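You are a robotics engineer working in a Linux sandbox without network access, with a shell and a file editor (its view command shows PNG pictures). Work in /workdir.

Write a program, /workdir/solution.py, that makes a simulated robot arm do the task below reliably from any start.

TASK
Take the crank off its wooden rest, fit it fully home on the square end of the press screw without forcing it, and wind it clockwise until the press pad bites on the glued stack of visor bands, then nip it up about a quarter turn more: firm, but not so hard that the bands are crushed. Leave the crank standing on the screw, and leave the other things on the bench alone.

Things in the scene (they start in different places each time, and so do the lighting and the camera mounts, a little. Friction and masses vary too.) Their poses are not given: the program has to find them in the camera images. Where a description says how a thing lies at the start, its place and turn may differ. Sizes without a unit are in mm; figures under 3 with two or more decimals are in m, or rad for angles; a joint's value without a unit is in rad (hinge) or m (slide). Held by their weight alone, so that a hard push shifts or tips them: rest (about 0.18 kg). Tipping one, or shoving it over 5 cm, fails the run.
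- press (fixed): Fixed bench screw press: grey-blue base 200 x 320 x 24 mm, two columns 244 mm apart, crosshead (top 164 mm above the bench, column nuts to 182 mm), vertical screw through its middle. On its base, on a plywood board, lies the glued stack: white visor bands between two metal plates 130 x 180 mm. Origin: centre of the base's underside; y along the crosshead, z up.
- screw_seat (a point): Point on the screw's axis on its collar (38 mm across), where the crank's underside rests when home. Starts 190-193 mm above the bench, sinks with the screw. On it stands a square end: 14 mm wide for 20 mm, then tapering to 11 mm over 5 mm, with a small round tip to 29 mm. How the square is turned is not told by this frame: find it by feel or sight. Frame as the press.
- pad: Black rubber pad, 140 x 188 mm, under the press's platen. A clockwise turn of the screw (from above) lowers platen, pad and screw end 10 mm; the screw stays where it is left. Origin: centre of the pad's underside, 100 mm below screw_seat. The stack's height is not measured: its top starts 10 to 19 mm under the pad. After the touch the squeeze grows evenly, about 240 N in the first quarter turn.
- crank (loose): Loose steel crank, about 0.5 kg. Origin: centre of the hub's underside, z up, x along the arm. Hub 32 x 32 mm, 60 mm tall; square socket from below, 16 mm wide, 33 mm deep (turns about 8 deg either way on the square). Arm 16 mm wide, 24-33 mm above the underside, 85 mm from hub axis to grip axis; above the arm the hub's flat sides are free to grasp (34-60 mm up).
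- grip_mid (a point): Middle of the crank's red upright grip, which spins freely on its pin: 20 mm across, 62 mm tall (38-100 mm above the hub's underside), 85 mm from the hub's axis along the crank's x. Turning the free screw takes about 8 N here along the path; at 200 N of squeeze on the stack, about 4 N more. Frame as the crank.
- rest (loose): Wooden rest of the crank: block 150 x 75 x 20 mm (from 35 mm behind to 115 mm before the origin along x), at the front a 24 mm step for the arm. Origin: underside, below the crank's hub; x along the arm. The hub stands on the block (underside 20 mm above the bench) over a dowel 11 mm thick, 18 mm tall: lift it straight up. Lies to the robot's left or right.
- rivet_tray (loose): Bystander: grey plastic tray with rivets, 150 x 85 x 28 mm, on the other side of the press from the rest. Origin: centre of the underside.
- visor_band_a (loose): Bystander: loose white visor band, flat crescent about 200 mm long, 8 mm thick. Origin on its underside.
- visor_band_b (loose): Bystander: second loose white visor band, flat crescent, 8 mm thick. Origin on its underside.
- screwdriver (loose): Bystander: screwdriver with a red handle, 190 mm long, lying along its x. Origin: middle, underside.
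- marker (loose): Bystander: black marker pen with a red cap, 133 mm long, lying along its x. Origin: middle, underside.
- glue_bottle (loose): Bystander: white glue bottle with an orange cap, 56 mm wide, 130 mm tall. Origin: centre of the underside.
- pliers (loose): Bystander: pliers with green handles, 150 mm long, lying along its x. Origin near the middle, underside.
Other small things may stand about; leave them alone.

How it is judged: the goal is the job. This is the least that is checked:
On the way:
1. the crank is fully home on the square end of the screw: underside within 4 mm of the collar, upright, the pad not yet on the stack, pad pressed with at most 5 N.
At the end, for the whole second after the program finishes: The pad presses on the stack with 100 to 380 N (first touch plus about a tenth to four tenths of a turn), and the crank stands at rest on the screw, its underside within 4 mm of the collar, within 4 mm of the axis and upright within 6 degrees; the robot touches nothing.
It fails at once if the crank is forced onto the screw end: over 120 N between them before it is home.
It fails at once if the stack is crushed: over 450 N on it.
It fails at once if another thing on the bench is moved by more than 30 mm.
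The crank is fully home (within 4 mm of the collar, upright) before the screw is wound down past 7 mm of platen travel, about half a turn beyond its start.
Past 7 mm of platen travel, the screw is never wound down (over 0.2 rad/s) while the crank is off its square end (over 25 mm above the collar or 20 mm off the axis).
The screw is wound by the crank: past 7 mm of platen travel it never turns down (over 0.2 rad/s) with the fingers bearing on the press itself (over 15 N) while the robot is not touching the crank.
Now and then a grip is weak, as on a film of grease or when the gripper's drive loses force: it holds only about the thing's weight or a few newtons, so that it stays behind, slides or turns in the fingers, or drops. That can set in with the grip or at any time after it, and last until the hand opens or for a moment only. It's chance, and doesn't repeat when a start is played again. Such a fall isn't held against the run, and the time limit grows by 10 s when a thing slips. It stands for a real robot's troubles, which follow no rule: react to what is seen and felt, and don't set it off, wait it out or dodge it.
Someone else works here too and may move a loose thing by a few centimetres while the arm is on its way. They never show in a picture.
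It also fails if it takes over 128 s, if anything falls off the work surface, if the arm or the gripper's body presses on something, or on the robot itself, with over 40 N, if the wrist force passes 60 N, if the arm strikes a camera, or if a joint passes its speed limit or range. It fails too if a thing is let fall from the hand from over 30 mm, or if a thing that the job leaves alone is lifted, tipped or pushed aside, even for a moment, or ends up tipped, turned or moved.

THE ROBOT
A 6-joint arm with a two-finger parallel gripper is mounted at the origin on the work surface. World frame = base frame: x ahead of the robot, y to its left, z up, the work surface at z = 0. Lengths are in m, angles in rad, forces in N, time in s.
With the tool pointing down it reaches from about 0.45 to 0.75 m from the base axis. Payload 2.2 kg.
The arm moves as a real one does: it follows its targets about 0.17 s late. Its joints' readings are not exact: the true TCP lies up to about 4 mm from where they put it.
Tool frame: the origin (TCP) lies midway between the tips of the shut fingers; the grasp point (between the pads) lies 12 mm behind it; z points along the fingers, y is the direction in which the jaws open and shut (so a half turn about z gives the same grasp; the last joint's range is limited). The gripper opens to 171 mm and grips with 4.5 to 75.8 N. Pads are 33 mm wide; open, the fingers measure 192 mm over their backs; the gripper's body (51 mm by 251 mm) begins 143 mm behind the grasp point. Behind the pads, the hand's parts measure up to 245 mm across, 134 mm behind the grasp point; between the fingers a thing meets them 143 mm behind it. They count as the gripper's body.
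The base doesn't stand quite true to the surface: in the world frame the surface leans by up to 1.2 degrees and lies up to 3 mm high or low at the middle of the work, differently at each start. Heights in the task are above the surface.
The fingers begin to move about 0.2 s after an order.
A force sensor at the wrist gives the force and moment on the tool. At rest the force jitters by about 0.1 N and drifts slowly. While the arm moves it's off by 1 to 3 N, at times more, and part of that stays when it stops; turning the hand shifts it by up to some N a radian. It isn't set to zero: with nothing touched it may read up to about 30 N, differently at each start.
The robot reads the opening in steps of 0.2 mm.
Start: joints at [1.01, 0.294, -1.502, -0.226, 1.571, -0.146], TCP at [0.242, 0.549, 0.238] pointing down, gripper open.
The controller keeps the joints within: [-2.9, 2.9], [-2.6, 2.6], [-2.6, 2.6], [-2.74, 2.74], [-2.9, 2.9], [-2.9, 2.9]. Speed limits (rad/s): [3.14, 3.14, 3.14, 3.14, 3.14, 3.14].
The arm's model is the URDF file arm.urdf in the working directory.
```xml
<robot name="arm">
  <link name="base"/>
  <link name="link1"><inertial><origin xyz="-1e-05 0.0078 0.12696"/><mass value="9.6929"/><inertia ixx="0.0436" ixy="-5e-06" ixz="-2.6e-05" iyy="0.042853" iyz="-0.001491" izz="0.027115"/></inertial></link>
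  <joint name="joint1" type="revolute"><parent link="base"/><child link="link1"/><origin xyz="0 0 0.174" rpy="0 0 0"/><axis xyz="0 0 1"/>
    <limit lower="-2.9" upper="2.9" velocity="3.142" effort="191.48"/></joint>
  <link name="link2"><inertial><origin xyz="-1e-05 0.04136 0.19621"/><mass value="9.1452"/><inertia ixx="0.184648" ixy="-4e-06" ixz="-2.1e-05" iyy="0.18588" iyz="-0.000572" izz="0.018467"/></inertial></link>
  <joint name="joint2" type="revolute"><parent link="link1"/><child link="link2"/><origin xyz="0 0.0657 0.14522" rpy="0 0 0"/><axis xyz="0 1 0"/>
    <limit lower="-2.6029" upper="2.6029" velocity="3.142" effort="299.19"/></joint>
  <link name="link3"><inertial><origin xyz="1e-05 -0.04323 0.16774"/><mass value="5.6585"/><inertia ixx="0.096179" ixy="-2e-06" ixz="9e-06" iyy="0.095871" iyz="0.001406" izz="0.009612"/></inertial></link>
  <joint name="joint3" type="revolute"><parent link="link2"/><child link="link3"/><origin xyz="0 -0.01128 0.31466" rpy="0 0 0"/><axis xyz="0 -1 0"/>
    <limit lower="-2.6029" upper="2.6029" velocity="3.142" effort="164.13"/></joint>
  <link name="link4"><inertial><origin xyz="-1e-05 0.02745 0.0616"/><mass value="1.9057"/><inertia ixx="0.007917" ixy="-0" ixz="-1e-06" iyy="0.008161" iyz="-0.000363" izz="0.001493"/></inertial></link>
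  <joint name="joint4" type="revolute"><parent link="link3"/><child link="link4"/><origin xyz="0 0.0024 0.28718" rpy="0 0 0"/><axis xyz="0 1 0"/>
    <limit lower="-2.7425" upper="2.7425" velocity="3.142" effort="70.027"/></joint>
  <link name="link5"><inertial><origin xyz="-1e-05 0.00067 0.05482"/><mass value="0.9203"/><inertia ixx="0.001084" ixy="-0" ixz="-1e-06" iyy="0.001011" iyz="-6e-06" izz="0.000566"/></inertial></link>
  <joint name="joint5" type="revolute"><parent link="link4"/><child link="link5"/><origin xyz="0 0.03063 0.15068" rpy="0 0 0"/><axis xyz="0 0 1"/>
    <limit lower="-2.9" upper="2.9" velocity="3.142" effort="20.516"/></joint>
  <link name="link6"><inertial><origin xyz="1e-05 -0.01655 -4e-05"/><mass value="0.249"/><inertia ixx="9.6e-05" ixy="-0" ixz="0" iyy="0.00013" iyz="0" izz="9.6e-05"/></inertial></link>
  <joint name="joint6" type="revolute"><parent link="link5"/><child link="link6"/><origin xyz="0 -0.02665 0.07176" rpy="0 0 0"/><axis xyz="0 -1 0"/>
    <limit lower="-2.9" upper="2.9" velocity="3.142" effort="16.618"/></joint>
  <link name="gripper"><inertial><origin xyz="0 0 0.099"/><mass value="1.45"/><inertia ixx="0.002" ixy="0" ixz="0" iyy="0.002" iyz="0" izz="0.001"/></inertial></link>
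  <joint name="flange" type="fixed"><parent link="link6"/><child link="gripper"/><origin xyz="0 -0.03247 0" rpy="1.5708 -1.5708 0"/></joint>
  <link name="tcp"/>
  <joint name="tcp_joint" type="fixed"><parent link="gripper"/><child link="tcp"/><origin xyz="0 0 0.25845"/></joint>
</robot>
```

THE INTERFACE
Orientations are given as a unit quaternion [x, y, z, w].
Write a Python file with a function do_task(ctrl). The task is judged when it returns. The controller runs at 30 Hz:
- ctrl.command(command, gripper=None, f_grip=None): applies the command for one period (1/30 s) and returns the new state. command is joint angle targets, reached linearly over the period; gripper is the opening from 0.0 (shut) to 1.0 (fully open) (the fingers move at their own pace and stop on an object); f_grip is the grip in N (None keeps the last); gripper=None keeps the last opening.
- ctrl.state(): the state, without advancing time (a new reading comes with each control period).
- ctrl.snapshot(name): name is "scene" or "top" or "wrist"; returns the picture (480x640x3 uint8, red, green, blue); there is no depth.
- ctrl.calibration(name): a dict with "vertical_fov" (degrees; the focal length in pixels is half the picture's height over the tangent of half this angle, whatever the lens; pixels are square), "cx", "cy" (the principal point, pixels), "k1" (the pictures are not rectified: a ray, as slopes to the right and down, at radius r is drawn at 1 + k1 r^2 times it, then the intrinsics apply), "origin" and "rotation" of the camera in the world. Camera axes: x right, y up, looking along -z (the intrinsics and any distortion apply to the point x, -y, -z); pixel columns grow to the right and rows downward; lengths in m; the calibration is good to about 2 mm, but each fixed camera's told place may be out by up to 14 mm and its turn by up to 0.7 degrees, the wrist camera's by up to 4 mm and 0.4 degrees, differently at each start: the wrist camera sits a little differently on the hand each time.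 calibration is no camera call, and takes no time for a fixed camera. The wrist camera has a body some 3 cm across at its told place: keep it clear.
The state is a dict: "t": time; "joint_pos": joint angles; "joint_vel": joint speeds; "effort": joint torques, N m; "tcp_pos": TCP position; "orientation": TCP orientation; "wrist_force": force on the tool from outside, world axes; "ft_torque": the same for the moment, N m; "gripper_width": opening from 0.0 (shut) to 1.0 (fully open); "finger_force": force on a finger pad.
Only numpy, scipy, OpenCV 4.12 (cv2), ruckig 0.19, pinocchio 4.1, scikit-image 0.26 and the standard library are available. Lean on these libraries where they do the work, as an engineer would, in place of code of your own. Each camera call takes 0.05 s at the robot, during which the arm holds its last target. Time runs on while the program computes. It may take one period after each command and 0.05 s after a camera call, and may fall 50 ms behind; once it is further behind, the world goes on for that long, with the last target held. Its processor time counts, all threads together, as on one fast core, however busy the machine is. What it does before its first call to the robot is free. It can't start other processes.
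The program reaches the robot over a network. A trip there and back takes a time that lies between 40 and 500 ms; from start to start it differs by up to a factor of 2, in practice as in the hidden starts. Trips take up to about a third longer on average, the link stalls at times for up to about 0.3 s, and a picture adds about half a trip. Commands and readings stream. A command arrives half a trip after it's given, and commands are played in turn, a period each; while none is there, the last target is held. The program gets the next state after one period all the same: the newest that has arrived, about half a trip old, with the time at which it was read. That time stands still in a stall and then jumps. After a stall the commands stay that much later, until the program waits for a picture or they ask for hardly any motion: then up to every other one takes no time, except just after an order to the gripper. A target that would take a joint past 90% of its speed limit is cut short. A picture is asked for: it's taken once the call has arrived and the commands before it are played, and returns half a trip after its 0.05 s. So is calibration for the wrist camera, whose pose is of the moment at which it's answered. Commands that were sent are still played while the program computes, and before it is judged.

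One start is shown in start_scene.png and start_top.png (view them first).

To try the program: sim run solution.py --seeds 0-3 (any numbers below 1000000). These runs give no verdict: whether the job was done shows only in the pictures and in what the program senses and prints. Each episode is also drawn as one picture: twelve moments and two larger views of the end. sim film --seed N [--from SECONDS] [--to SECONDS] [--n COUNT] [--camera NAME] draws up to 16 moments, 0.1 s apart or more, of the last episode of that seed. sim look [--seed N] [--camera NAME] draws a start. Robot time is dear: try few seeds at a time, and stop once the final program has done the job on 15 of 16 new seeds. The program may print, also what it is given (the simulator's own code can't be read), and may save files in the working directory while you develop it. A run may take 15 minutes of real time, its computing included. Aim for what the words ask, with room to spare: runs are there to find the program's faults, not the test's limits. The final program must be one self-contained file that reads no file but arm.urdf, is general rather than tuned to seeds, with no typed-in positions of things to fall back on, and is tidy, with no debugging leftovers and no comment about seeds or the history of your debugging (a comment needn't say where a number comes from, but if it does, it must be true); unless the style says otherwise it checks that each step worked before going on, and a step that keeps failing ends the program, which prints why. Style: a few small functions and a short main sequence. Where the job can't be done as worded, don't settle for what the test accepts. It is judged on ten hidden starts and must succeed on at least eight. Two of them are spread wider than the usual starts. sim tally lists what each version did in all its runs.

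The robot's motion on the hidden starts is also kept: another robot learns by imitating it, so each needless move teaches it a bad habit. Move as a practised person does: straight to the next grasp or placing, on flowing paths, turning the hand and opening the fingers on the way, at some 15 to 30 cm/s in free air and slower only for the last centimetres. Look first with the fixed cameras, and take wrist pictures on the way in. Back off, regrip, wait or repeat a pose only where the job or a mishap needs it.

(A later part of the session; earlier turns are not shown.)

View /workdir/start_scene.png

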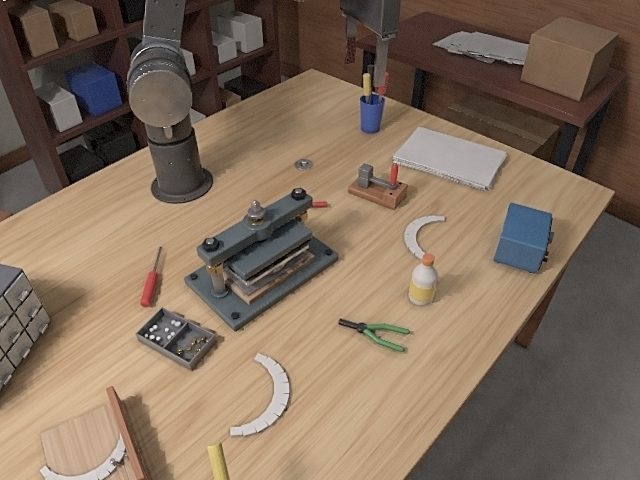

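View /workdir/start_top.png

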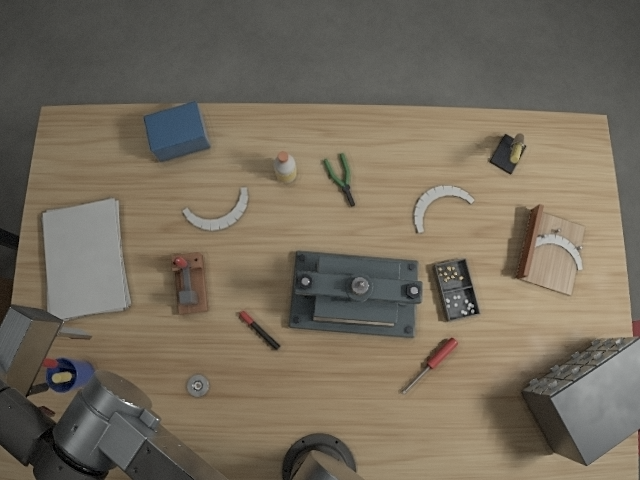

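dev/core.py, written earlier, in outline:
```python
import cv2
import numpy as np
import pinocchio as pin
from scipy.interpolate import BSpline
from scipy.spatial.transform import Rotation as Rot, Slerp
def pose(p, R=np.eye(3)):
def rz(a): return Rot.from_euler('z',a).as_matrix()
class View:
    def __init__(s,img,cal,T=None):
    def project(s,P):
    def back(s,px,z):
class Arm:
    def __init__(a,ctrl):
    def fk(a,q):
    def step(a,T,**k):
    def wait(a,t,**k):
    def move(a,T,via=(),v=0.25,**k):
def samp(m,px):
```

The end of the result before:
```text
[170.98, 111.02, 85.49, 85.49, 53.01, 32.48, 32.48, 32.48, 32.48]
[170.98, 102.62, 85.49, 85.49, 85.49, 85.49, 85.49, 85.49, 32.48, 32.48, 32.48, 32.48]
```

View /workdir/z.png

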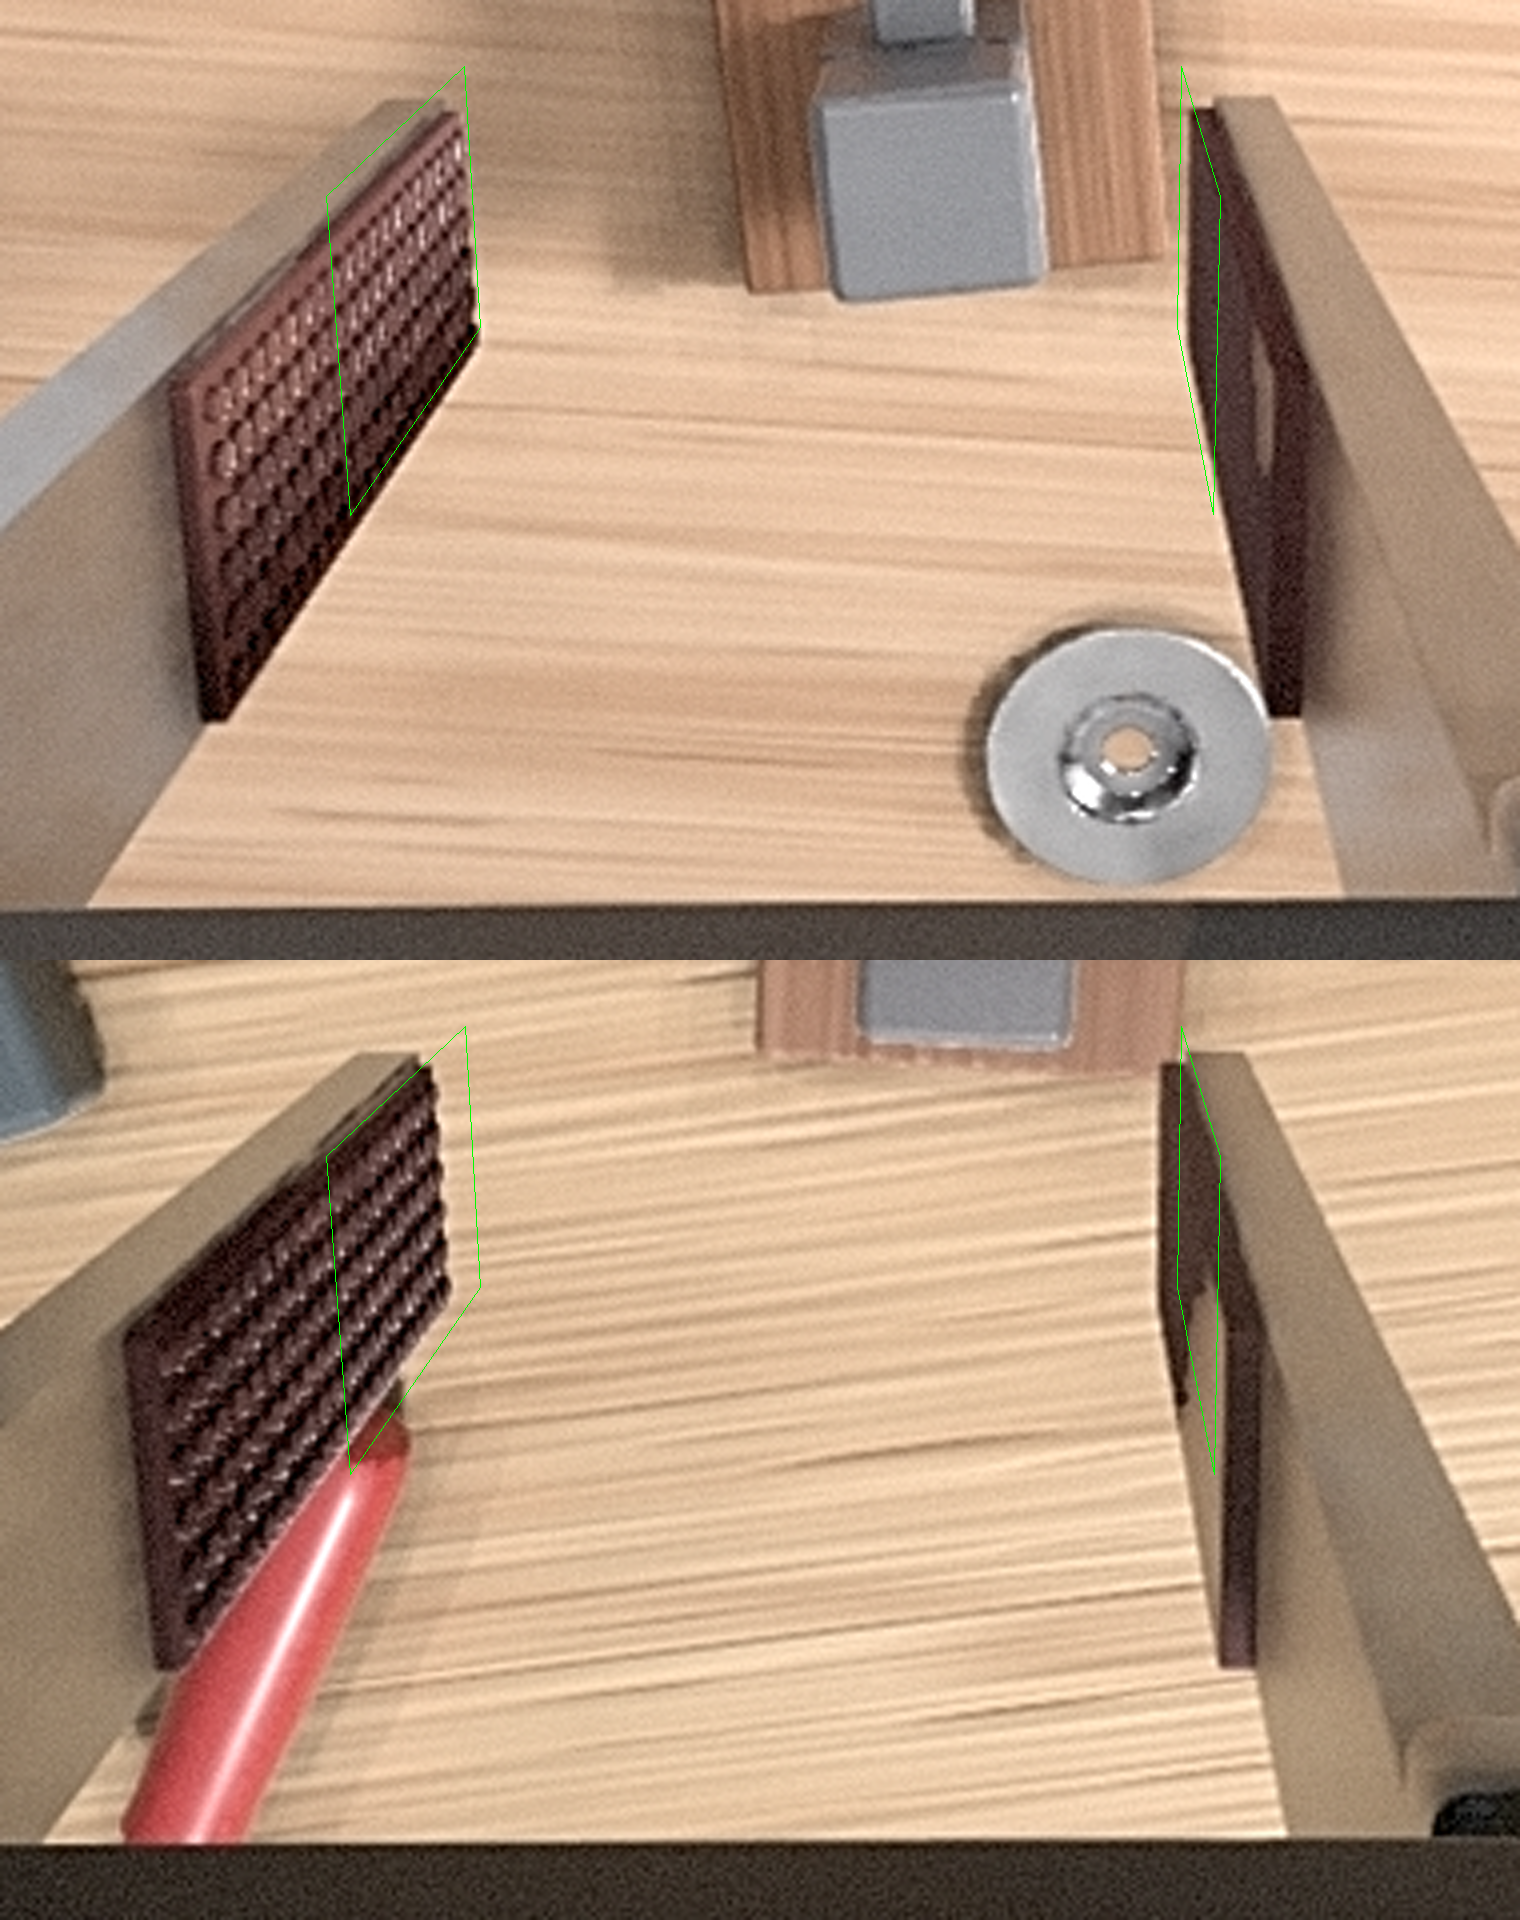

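```bash
cd /workdir; for s in $(seq 24 63); do p=$(sim look --seed $s --camera top | awk '{print $2}'); mv $p dev/looks/top_$s.png; done; python - <<'E'
import sys,pickle,glob;sys.path.insert(0,'dev')
from core import *
np.set_printoptions(precision=2,suppress=True,linewidth=200)
cal=pickle.load(open(sorted(glob.glob('dev/probe_*'))[0],'rb'))['top'][1]
crops=[]
for s in range(64):
    V=View(cv2.imread(f'dev/looks/top_{s}.png')[...,::-1].copy(),cal)
    r=np.s_[150:400,120:520]
    teal=V.u[r]<np.percentile(V.u[r],6)
    if s<64:print(s,np.array([np.median(V.u[r]),np.median(V.v[r]),np.median(V.l[r]),np.median(V.u[r][teal]),np.median(V.v[r][teal]),np.median(V.l[r][teal]),V.u[r].max()]),end='\n' if s%2 else '   ')
ims=[cv2.resize(cv2.imread(f'dev/looks/top_{s}.png')[90:450,60:580],None,fx=.75,fy=.75,interpolation=cv2.INTER_AREA) for s in range(24,64)]
cv2.imwrite('z.png',np.vstack([np.hstack(ims[i*5:i*5+5]) for i in range(8)]))
E
```

View /workdir/z.png

```text
0 [ 0.14  0.32  4.89 -0.1  -0.13  4.48  0.76]   1 [ 0.12  0.32  4.93 -0.11 -0.13  4.52  0.68]
2 [ 0.13  0.33  4.79 -0.11 -0.15  4.3   0.69]   3 [ 0.12  0.31  4.86 -0.1  -0.12  4.44  0.78]
4 [ 0.13  0.32  4.82 -0.1  -0.11  4.45  0.76]   5 [ 0.1   0.28  4.84 -0.12 -0.15  4.39  0.74]
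6 [ 0.12  0.3   4.81 -0.06 -0.06  4.48  0.63]   7 [ 0.14  0.33  4.86 -0.1  -0.13  4.44  0.74]
8 [ 0.13  0.31  4.84 -0.11 -0.13  4.44  0.81]   9 [ 0.15  0.34  4.86 -0.1  -0.12  4.5   0.68]
10 [ 0.14  0.34  4.76 -0.07 -0.08  4.39  0.62]   11 [ 0.14  0.34  4.92 -0.1  -0.12  4.44  0.66]
12 [ 0.13  0.31  4.86 -0.11 -0.14  4.62  0.66]   13 [ 0.12  0.31  4.8  -0.08 -0.1   4.44  0.6 ]
14 [ 0.11  0.29  4.79 -0.11 -0.14  4.43  0.71]   15 [ 0.11  0.3   4.9  -0.07 -0.06  4.63  0.58]
16 [ 0.12  0.32  4.88 -0.1  -0.13  4.55  0.72]   17 [ 0.12  0.29  4.79 -0.07 -0.08  4.52  0.61]
18 [ 0.09  0.3   4.82 -0.1  -0.12  4.5   0.67]   19 [ 0.14  0.32  4.78 -0.1  -0.12  4.48  0.69]
20 [ 0.13  0.32  4.75 -0.11 -0.15  4.44  0.68]   21 [ 0.13  0.3   4.78 -0.09 -0.1   4.5   0.65]
22 [ 0.11  0.28  4.86 -0.1  -0.13  4.37  0.73]   23 [ 0.1   0.31  4.8  -0.11 -0.13  4.5   0.71]
24 [ 0.12  0.32  4.77 -0.08 -0.1   4.42  0.74]   25 [ 0.14  0.3   4.96 -0.06 -0.08  4.54  0.6 ]
26 [ 0.12  0.32  4.82 -0.08 -0.1   4.46  0.64]   27 [ 0.12  0.32  4.77 -0.1  -0.12  4.39  0.82]
28 [ 0.1   0.29  4.78 -0.11 -0.13  4.36  0.82]   29 [ 0.12  0.3   4.86 -0.11 -0.13  4.48  0.73]
30 [ 0.12  0.33  4.86 -0.08 -0.1   4.56  0.7 ]   31 [ 0.11  0.32  4.79 -0.11 -0.14  4.39  0.8 ]
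32 [ 0.1   0.29  4.81 -0.1  -0.11  4.52  0.69]   33 [ 0.12  0.31  4.86 -0.1  -0.13  4.53  0.68]
34 [ 0.13  0.32  4.75 -0.05 -0.05  4.44  0.63]   35 [ 0.1   0.27  4.82 -0.07 -0.08  4.54  0.51]
36 [ 0.12  0.3   4.79 -0.08 -0.11  4.42  0.61]   37 [ 0.1   0.29  4.86 -0.1  -0.11  4.45  0.75]
38 [ 0.11  0.31  4.9  -0.09 -0.1   4.52  0.6 ]   39 [ 0.12  0.3   4.76 -0.1  -0.12  4.42  0.75]
40 [ 0.12  0.31  4.77 -0.07 -0.07  4.4   0.68]   41 [ 0.13  0.32  4.81 -0.05 -0.04  4.46  0.72]
42 [ 0.13  0.34  4.81 -0.07 -0.08  4.45  0.61]   43 [ 0.12  0.32  4.8  -0.11 -0.12  4.32  0.73]
44 [ 0.12  0.3   4.87 -0.11 -0.14  4.41  0.72]   45 [ 0.1   0.31  4.83 -0.09 -0.11  4.41  0.7 ]
46 [ 0.11  0.32  4.76 -0.12 -0.14  4.32  0.69]   47 [ 0.13  0.34  4.85 -0.09 -0.11  4.41  0.67]
48 [ 0.1   0.29  4.78 -0.11 -0.13  4.4   0.75]   49 [ 0.13  0.32  4.79 -0.07 -0.08  4.43  0.59]
50 [ 0.11  0.31  4.82 -0.09 -0.11  4.45  0.76]   51 [ 0.11  0.31  4.76 -0.11 -0.14  4.4   0.75]
52 [ 0.12  0.31  4.87 -0.1  -0.13  4.48  0.76]   53 [ 0.12  0.31  4.76 -0.1  -0.12  4.45  0.78]
54 [ 0.12  0.32  4.8  -0.06 -0.06  4.57  0.6 ]   55 [ 0.11  0.3   4.85 -0.1  -0.12  4.53  0.74]
56 [ 0.16  0.34  4.88 -0.09 -0.11  4.39  0.76]   57 [ 0.13  0.29  4.78 -0.1  -0.12  4.43  0.73]
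58 [ 0.09  0.29  4.88 -0.07 -0.07  4.55  0.55]   59 [ 0.11  0.32  4.78 -0.09 -0.1   4.45  0.8 ]
60 [ 0.1   0.3   4.86 -0.08 -0.1   4.55  0.67]   61 [ 0.13  0.33  4.88 -0.09 -0.13  4.49  0.75]
62 [ 0.14  0.3   4.84 -0.1  -0.13  4.5   0.77]   63 [ 0.13  0.31  4.84 -0.06 -0.06  4.56  0.6 ]
```

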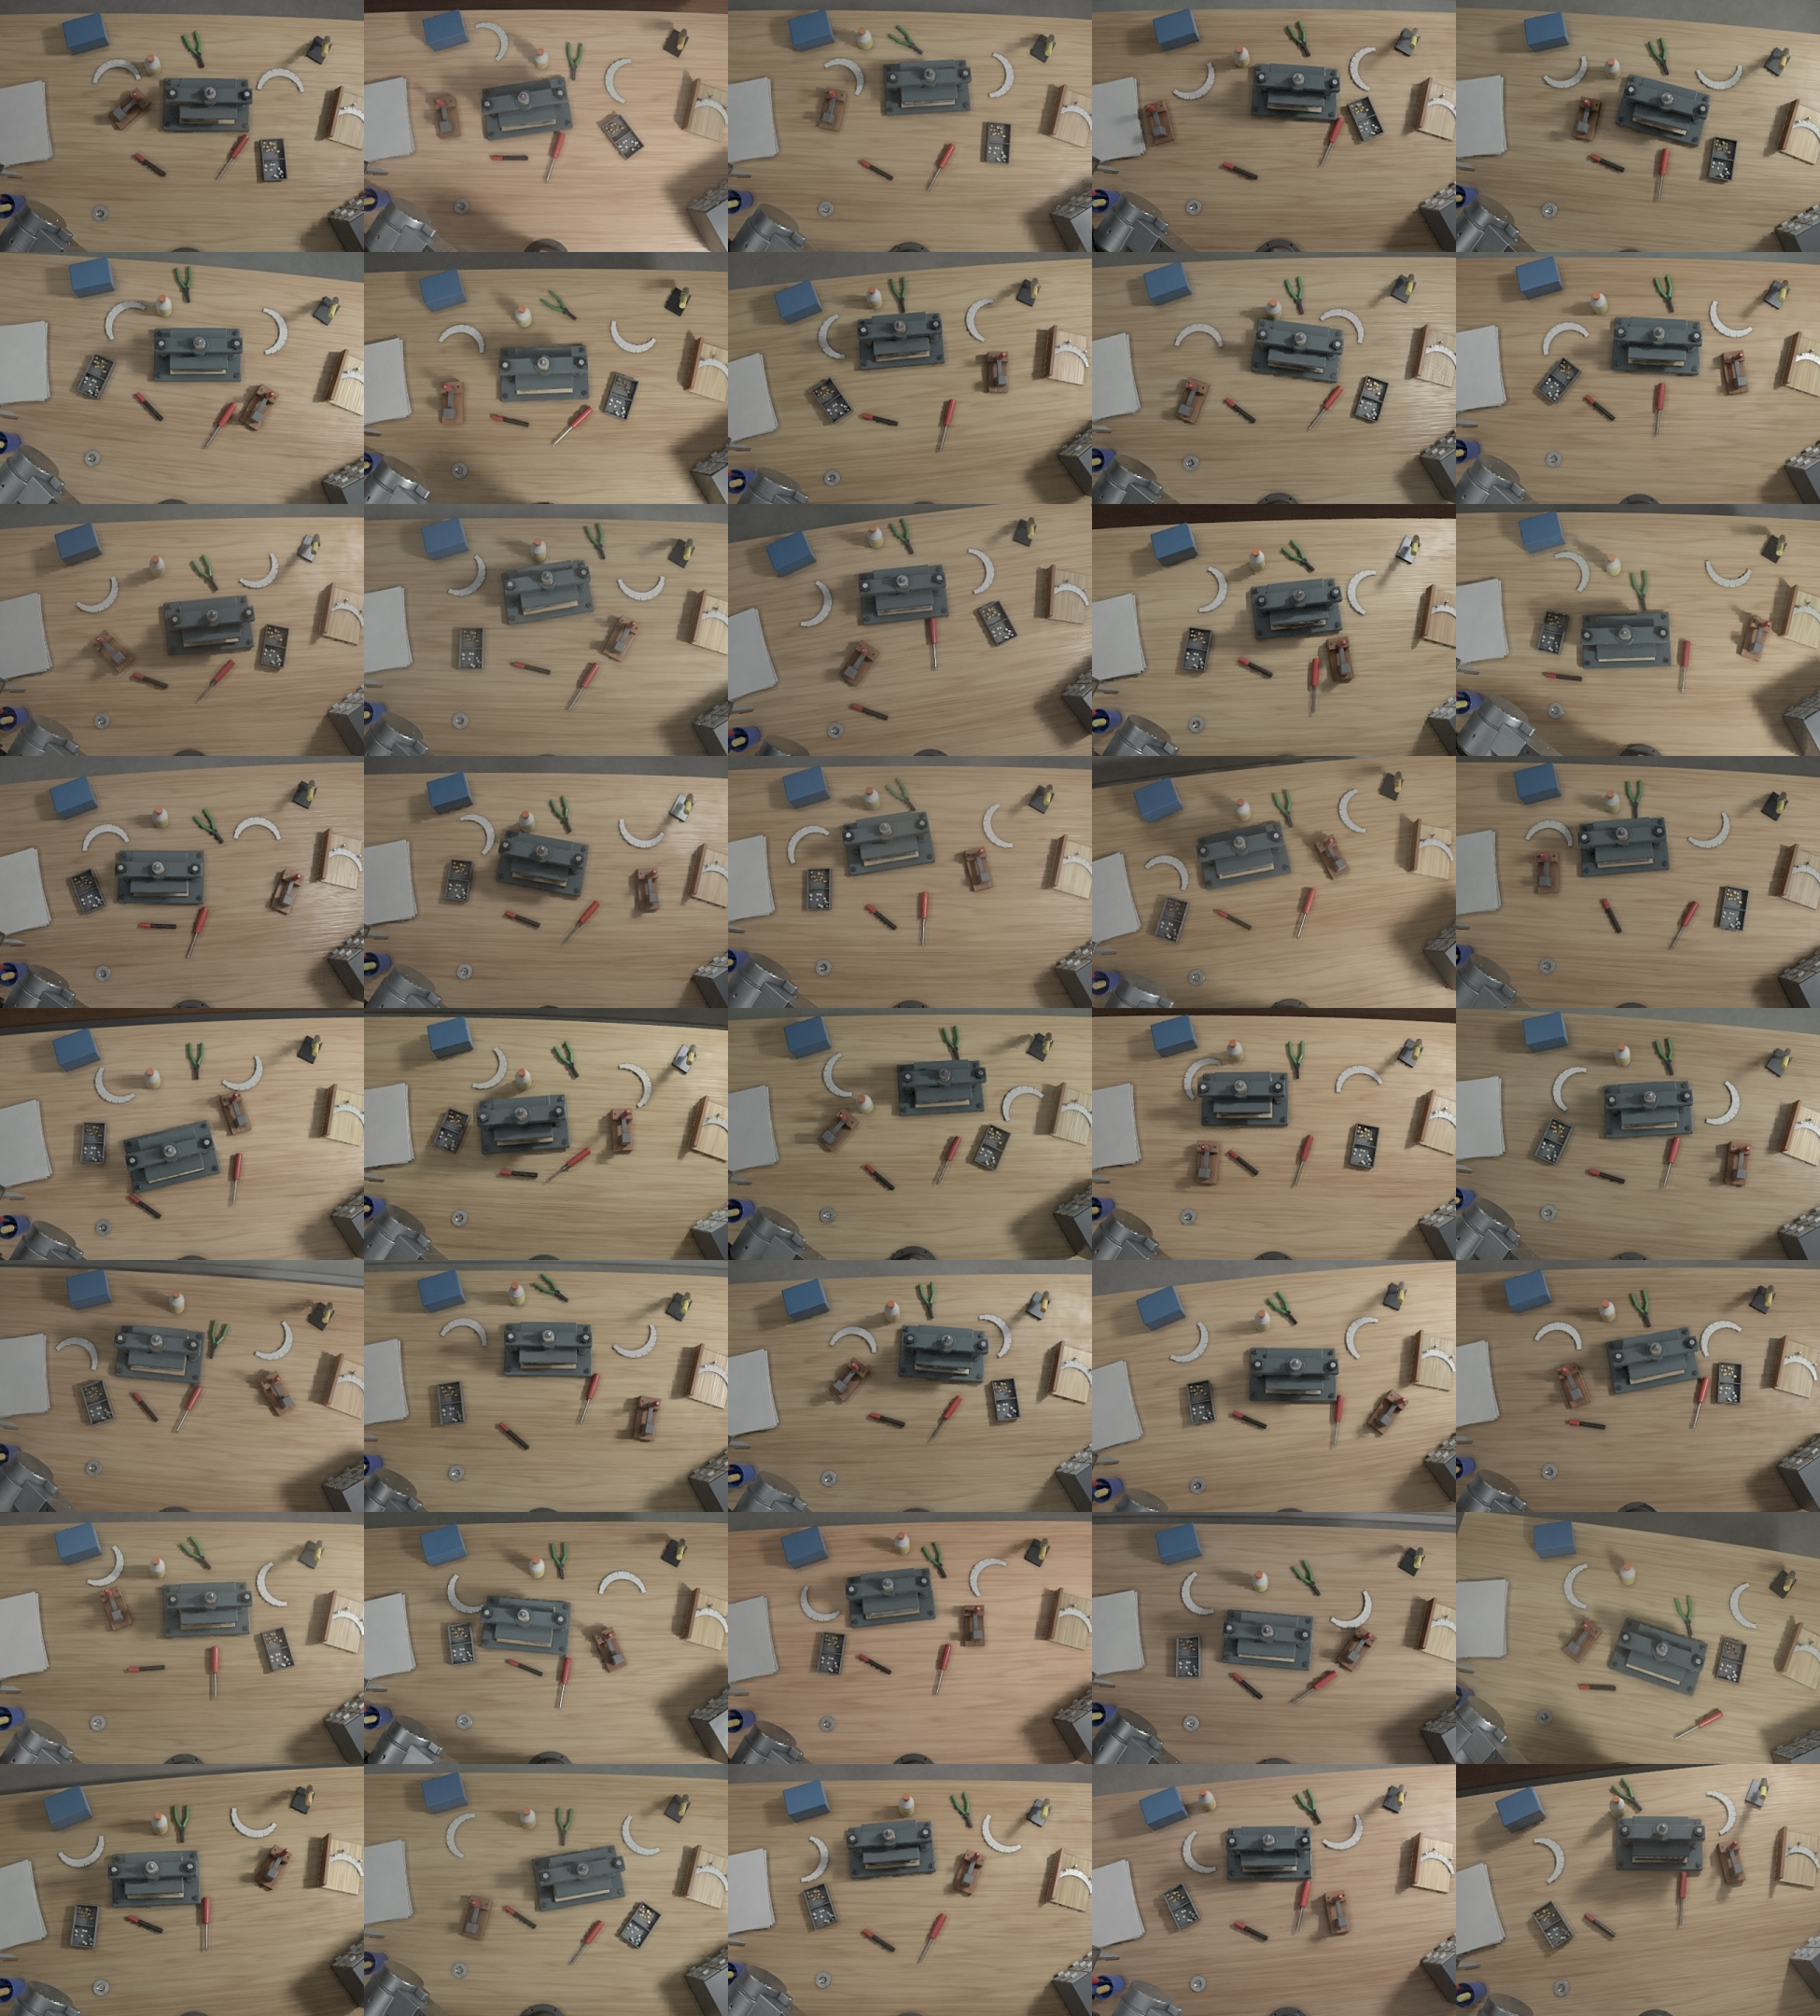

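```bash
cd /workdir; cat > dev/p1.py <<'E'
"""Fit a crank on a screw press and wind it until the stack is firmly nipped."""
import itertools

import cv2
import numpy as np
import pinocchio as pin
from scipy.interpolate import BSpline
from scipy.ndimage import map_coordinates
from scipy.optimize import least_squares
from scipy.spatial.transform import Rotation

DT = 1 / 30
MM = 1e-3
UP = np.array([0.0, 0.0, 1.0])


class Failure(Exception):
    """A step that could not be done."""


# ---------------------------------------------------------------- geometry

def pose(position=(0, 0, 0), turn=(0, 0, 0)):
    T = np.eye(4)
    T[:3, :3] = pin.exp3(np.asarray(turn, float))
    T[:3, 3] = position
    return T


def place(T, points):
    return np.asarray(points) @ T[:3, :3].T + T[:3, 3]


def heading(T):
    return np.arctan2(T[1, 0], T[0, 0])


def box(xs, ys, zs):
    return np.array(list(itertools.product(xs, ys, zs))) * MM


def cylinder(x, y, radius, zs):
    angles = np.linspace(0, 2 * np.pi, 20, endpoint=False)
    return np.array([[x + radius * np.cos(a), y + radius * np.sin(a), z] for a in angles for z in zs]) * MM


def pads(opening):
    """The finger pads in the tool frame."""
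    half = opening / MM / 2
    return [box((-14.5, 14.5), (s * half, s * (half + 3)), (-86, -1)) for s in (-1, 1)]


CRANK = [box((-16, 16), (-16, 16), (0, 59.5)), box((16, 85), (-8, 8), (24, 33)),
         cylinder(85, 0, 12, (24, 33)), cylinder(85, 0, 10, (38, 97))]
COLUMN_TOPS = [cylinder(0, y, 8, (182,)) for y in (-122, 122)]
GRIP = np.array([85, 0, 69]) * MM
SEAT_HEIGHT = 191.5 * MM


# ------------------------------------------------------------------ vision

class View:
    """A picture, its camera, and colour maps that hardly depend on the lighting."""

    def __init__(self, image, calibration, camera=None):
        self.camera = camera if camera is not None else camera_pose(calibration)
        self.focal = image.shape[0] / 2 / np.tan(np.radians(calibration["vertical_fov"]) / 2)
        self.centre = np.array([calibration["cx"], calibration["cy"]])
        self.k1 = calibration["k1"]
        smooth = cv2.GaussianBlur(image.astype(np.float32), (0, 0), 0.7)
        red, green, blue = cv2.split(cv2.log(smooth + 4))
        self.light = (red + green + blue) / 3
        self.red = red - green
        self.warm = red - blue

    def project(self, points):
        local = (points - self.camera[:3, 3]) @ self.camera[:3, :3]
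        slope = local[..., :2] * [1, -1] / -local[..., 2:]
        return slope * (1 + self.k1 * (slope ** 2).sum(-1, keepdims=True)) * self.focal + self.centre

    def at_height(self, pixels, z):
        slope = drawn = (pixels - self.centre) / self.focal
        for _ in range(6):
            slope = drawn / (1 + self.k1 * (slope ** 2).sum(-1, keepdims=True))
        rays = np.insert(slope * [1, -1], 2, -1, axis=-1) @ self.camera[:3, :3].T
        return self.camera[:3, 3] + rays * (z - self.camera[2, 3]) / rays[..., 2:]

    def scale(self, z):
        """Pixels per metre at height z, in the middle of the picture."""
        return self.focal * self.camera[2, 2] / (self.camera[2, 3] - z)


def camera_pose(calibration):
    return pose(calibration["origin"], Rotation.from_quat(calibration["rotation"]).as_rotvec())


def sample(values, pixels):
    return map_coordinates(values, [pixels[..., 1], pixels[..., 0]], order=1, mode="nearest")


def peaks(values, floor, count):
    """Pixels of the highest local maxima."""
    rows, cols = np.nonzero((values == cv2.dilate(values, np.ones((7, 7)))) & (values > floor))
    order = np.argsort(-values[rows, cols])[:count]
    return np.c_[cols, rows][order].astype(float)


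def blur(values, sigma):
    return cv2.GaussianBlur(values, (0, 0), sigma)


def find_press(view):
    """Rough pose of the press: two bright column tops in dark nuts, with a grey-blue crosshead between."""
    radius = 8 * MM * view.scale(0.182)
    spot = blur(view.light, 0.6 * radius) - blur(view.light, 1.4 * radius)
    pixels = peaks(spot, 0.08, 80)
    points, strength = view.at_height(pixels, 0.182), sample(spot, pixels)
    crosshead = box((-15, 15), (-90, -70, -50, 50, 70, 90), (164,))
    best, found = 0.5, None
    for i, j in itertools.combinations(range(len(points)), 2):
        span = points[i] - points[j]
        if abs(np.hypot(span[0], span[1]) - 0.244) < 0.012:
            span *= np.sign(span[1])
            T = pose((points[i] + points[j]) / 2 - 0.182 * UP, np.arctan2(-span[0], span[1]) * UP)
            blue = np.mean(sample(view.red, view.project(place(T, crosshead))) < -0.015)
            score = blue * (0.6 + min(strength[i], strength[j]))
            if score > best:
                best, found = score, T
    return found


def find_crank(view, base=0.02):
    """Rough pose of the upright crank: a red grip with a grey arm and hub beside it, on brown wood."""
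    steel = np.r_[box((25, 40, 55), (-3, 3), (33,)), box((-11, 0, 11), (-11, 0, 11), (60,))]
    wood = np.r_[box((35, 45, 55), (-22, 22), (0,)), box((-10, 10, 90), (-32, 32), (0,))]
    red = blur(view.red, 5 * MM * view.scale(base))
    grey = np.clip((0.3 - view.warm) / 0.2, 0, 1) * (view.red > -0.07)
    brown = np.clip((view.red - 0.1) / 0.1, 0, 1)
    grips = view.at_height(peaks(red, 0.25, 30), base + 0.08)
    yaws = np.radians(np.arange(0, 360, 3))
    turns = Rotation.from_euler("z", yaws).as_matrix()

    def mean_of(values, points):
        turned = np.einsum("yij,pj->ypi", turns, points - [0.085, 0, 0.08])
        return sample(values, view.project(grips[:, None, None] + turned)).mean(-1)

    if len(grips) == 0:
        return None
    score = mean_of(grey, steel) * (0.5 + 0.5 * mean_of(brown, wood))
    g, y = np.unravel_index(score.argmax(), score.shape)
    view.score = np.sort(score.max(1))[::-1]
    return pose(grips[g], yaws[y] * UP) @ pose([-0.085, 0, -0.08]) if score[g, y] > 0.5 else None


def outline(view, T, parts, screens=()):
    """Points on the silhouette of convex parts placed at T, and its outward normals in the picture."""
    covered = np.zeros(view.light.shape, np.uint8)
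    points, normals = [], []
    for part in parts:
        pixels = view.project(place(T, part))
        hull = cv2.convexHull(pixels.astype(np.float32), returnPoints=False)[:, 0]
        cv2.fillConvexPoly(covered, np.int32(pixels[hull] * 16), 1, shift=4)
        for a, b in zip(hull, np.roll(hull, -1)):
            edge = pixels[b] - pixels[a]
            count = int(np.hypot(*edge) / 4) + 1
            points += [part[a] + (part[b] - part[a]) * (k + 0.5) / count for k in range(count)]
            normals += [np.array([edge[1], -edge[0]]) / np.hypot(*edge)] * count
    for screen in screens:
        cv2.fillConvexPoly(covered, cv2.convexHull(np.int32(view.project(screen))), 1)
    points, normals = np.array(points), np.array(normals)
    free = sample(covered, view.project(place(T, points)) + 3 * normals) == 0
    return points[free], normals[free]


def fit_outline(view, T, parts, edges, slack, reaches=(12, 6, 3, 2), screens=()):
    """Move a model onto the picture's edges; return its pose and the share of its outline that matches.

    edges(pixels) gives the edge strength between neighbouring pixels on each row;
    slack is how far the pose is expected to be out, in the model's frame.
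    """
    def moved(x):
        return T @ pose(x[:3] * slack[:3], x[3:] * slack[3:])

    slack, x = np.array(slack), np.zeros(6)
    for reach in reaches:
        points, normals = outline(view, moved(x), parts, screens)
        pixels = view.project(place(moved(x), points))
        steps = np.arange(-reach - 0.25, reach + 0.5, 0.5)
        strength = edges(pixels[:, None] + steps[:, None] * normals[:, None])
        offsets = steps[1:] - 0.25
        best = offsets[(strength * np.exp(-0.5 * (offsets / reach) ** 2)).argmax(1)]
        weight = np.clip(strength, 1e-6, None) ** 2 * (abs(offsets - best[:, None]) <= 1.5)
        targets = pixels + normals * ((weight @ offsets) / weight.sum(1))[:, None]

        def misses(x):
            return ((view.project(place(moved(x), points)) - targets) * normals).sum(1)

        spread = max(reach / 4, 0.6)
        x = least_squares(lambda x: np.r_[np.arcsinh(misses(x) / spread) / 2, x], x, method="lm", ftol=1e-4).x
    return moved(x), np.mean((abs(misses(x)) < 1.2) & (strength.max(1) > 0.015))
E
cat > dev/t1.py <<'E'
import sys,pickle,glob,time;sys.path.insert(0,'dev')
from p1 import *
np.set_printoptions(precision=3,suppress=True,linewidth=200)
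cal=pickle.load(open(sorted(glob.glob('dev/probe_*'))[0],'rb'))['top'][1]
ims=[]
for s in range(64):
    im=cv2.imread(f'dev/looks/top_{s}.png');t=time.process_time()
    V=View(im[...,::-1].copy(),cal);P=find_press(V);C=find_crank(V)
    print(s,None if P is None else np.r_[P[:2,3],heading(P)],None if C is None else np.r_[C[:2,3],heading(C)],V.score[:3],round(time.process_time()-t,3))
    for T,parts in((P,COLUMN_TOPS),(C,CRANK)):
        if T is not None:
            for p in V.project(place(T,outline(V,T,parts)[0])):cv2.circle(im,tuple(np.int32(p)),1,(0,255,0),-1)
    ims.append(cv2.resize(im[140:400,140:520],None,fx=.66,fy=.66,interpolation=cv2.INTER_AREA))
cv2.imwrite('z.png',np.vstack([np.hstack(ims[i*8:i*8+8]) for i in range(8)]))
E
python dev/t1.py
```

View /workdir/z.png

```text
0 [ 0.654 -0.    -0.16 ] [0.336 0.396 0.052] [0.844 0.672 0.625] 0.032
1 [0.619 0.125 0.177] [ 0.563 -0.209 -0.157] [0.952 0.598 0.59 ] 0.026
2 [ 0.666  0.102 -0.125] [0.342 0.273 0.262] [0.939 0.659 0.624] 0.024
3 [ 0.542 -0.01  -0.252] [0.469 0.32  0.157] [0.897 0.605 0.558] 0.022
4 [ 0.533 -0.01  -0.214] [ 0.569  0.234 -0.157] [0.819 0.622 0.602] 0.028
5 [ 0.635  0.034 -0.033] [0.387 0.376 0.157] [0.811 0.554 0.541] 0.021
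6 [ 0.508  0.006 -0.115] [ 0.413  0.449 -0.733] [0.836 0.61  0.589] 0.021
7 [ 0.603  0.042 -0.255] [ 0.501 -0.342  0.838] [0.836 0.639 0.631] 0.025
8 [ 0.474 -0.006  0.164] [ 0.357  0.355 -0.157] [0.826 0.589 0.574] 0.025
9 [ 0.58   0.045 -0.12 ] [ 0.455 -0.306 -0.157] [0.854 0.669 0.621] 0.024
10 [ 0.669  0.016 -0.123] [ 0.433 -0.333 -0.052] [0.78  0.669 0.627] 0.025
11 [ 0.444  0.093 -0.283] [ 0.368 -0.379 -0.314] [0.815 0.644 0.615] 0.029
12 [ 0.522 -0.092 -0.127] [ 0.485  0.225 -0.314] [0.949 0.627 0.6  ] 0.022
13 [ 0.576  0.01  -0.138] [ 0.483  0.343 -0.524] [0.767 0.574 0.529] 0.021
14 [0.558 0.008 0.082] [ 0.58   0.284 -0.209] [0.888 0.62  0.601] 0.03
15 [ 0.578 -0.053 -0.258] [0.541 0.37  0.209] [0.824 0.561 0.519] 0.03
16 [ 0.488 -0.002 -0.191] [ 0.459 -0.34  -0.209] [0.888 0.625 0.624] 0.024
17 [ 0.517 -0.12  -0.117] [ 0.511  0.305 -0.419] [0.754 0.527 0.455] 0.022
18 [ 0.655  0.058 -0.327] [0.531 0.361 0.105] [0.812 0.586 0.576] 0.024
19 [ 0.568 -0.096 -0.032] [ 0.325 -0.324 -0.209] [0.867 0.622 0.62 ] 0.026
20 [ 0.677 -0.058 -0.011] [0.481 0.262 0.314] [0.931 0.59  0.474] 0.023
21 [ 0.651 -0.068 -0.041] [ 0.519  0.264 -0.838] [0.826 0.639 0.587] 0.022
22 [ 0.589  0.02  -0.032] [ 0.447 -0.316 -0.157] [0.9   0.597 0.458] 0.024
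23 [ 0.502 -0.064 -0.166] [ 0.527  0.304 -0.367] [0.79  0.576 0.574] 0.024
24 [ 0.594 -0.072 -0.061] [ 0.563  0.25  -0.942] [0.838 0.605 0.603] 0.025
25 [0.584 0.091 0.115] [0.517 0.386 0.105] [0.812 0.661 0.618] 0.026
26 [ 0.657 -0.048  0.019] [ 0.547  0.323 -0.314] [0.816 0.664 0.609] 0.027
27 [ 0.642 -0.063 -0.121] [0.498 0.441 0.209] [0.809 0.6   0.574] 0.026
28 [ 0.574 -0.075 -0.308] [ 0.506  0.223 -0.262] [0.882 0.584 0.581] 0.023
29 [ 0.602 -0.038 -0.041] [ 0.359 -0.229 -0.576] [0.918 0.586 0.582] 0.026
30 [ 0.537  0.03  -0.004] [ 0.396  0.376 -0.105] [0.864 0.637 0.547] 0.024
31 [0.662 0.051 0.048] [ 0.481 -0.306  0.105] [0.768 0.618 0.616] 0.023
32 [ 0.616 -0.068 -0.187] [ 0.407  0.346 -0.471] [0.875 0.578 0.556] 0.026
33 [ 0.635 -0.051 -0.099] [ 0.479 -0.341  0.105] [0.832 0.59  0.541] 0.024
34 [ 0.533 -0.076  0.054] [0.416 0.247 0.785] [0.952 0.604 0.515] 0.023
35 [0.663 0.013 0.125] [ 0.435 -0.232 -0.524] [0.898 0.577 0.542] 0.021
36 [0.652 0.043 0.065] [ 0.369  0.237 -0.681] [0.983 0.628 0.61 ] 0.023
37 [ 0.599 -0.062  0.074] [ 0.361 -0.217  0.105] [0.958 0.331 0.257] 0.029
38 [ 0.479  0.065 -0.002] [ 0.421 -0.395 -0.314] [0.84  0.594 0.512] 0.026
39 [ 0.539  0.1   -0.05 ] [ 0.42  -0.343 -0.367] [0.748 0.62  0.603] 0.025
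40 [ 0.59   0.032 -0.228] [ 0.43  -0.352  0.052] [0.795 0.52  0.493] 0.021
41 [ 0.145  0.557 -1.083] [ 0.513 -0.243  0.209] [0.908 0.575 0.569] 0.024
42 [0.624 0.131 0.171] [ 0.56  -0.215  0.471] [0.809 0.629 0.415] 0.021
43 [0.654 0.07  0.044] [ 0.52   0.361 -0.105] [0.836 0.604 0.582] 0.028
44 [0.435 0.063 0.194] [ 0.545 -0.192  0.314] [0.877 0.418 0.379] 0.026
45 [0.56  0.102 0.043] [ 0.477 -0.257  0.   ] [0.899 0.574 0.519] 0.023
46 [ 0.686 -0.098  0.01 ] [ 0.511  0.321 -0.838] [0.761 0.597 0.46 ] 0.021
47 [ 0.652  0.128 -0.045] [ 0.378  0.279 -0.157] [0.951 0.628 0.612] 0.028
48 [ 0.608 -0.019  0.016] [ 0.351 -0.329 -0.157] [0.9   0.597 0.563] 0.025
49 [ 0.643  0.101 -0.133] [ 0.436 -0.344  0.524] [0.804 0.597 0.593] 0.023
50 [ 0.655  0.009 -0.062] [ 0.341 -0.331 -0.209] [0.864 0.606 0.599] 0.021
51 [ 0.634 -0.104 -0.13 ] [ 0.519  0.279 -0.838] [0.847 0.616 0.606] 0.025
52 [ 0.556 -0.049 -0.051] [ 0.365 -0.358 -0.681] [0.829 0.656 0.621] 0.025
53 [ 0.609 -0.038  0.153] [0.484 0.243 0.367] [0.967 0.651 0.651] 0.024
54 [ 0.618 -0.075 -0.011] [0.595 0.251 0.367] [0.928 0.618 0.533] 0.029
55 [ 0.566  0.093 -0.129] [ 0.422 -0.225  0.419] [0.922 0.593 0.585] 0.03
56 [0.67  0.089 0.076] [ 0.504 -0.214  0.052] [0.844 0.648 0.636] 0.027
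57 [ 0.512  0.044 -0.134] [ 0.429 -0.247 -0.681] [0.975 0.601 0.568] 0.023
58 [ 0.451 -0.051 -0.372] [ 0.485  0.256 -0.733] [0.823 0.591 0.57 ] 0.029
59 [ 0.566  0.117 -0.004] [ 0.55  -0.3   -0.576] [0.954 0.604 0.59 ] 0.025
60 [ 0.553 -0.098  0.133] [ 0.384  0.292 -0.314] [0.809 0.621 0.599] 0.022
61 [0.676 0.086 0.045] [ 0.534 -0.179 -0.419] [0.935 0.611 0.557] 0.029
62 [ 0.657  0.035 -0.033] [ 0.382 -0.209  0.157] [0.895 0.65  0.62 ] 0.025
63 [ 0.689 -0.066 -0.051] [ 0.567 -0.337  0.157] [0.839 0.646 0.538] 0.029
```

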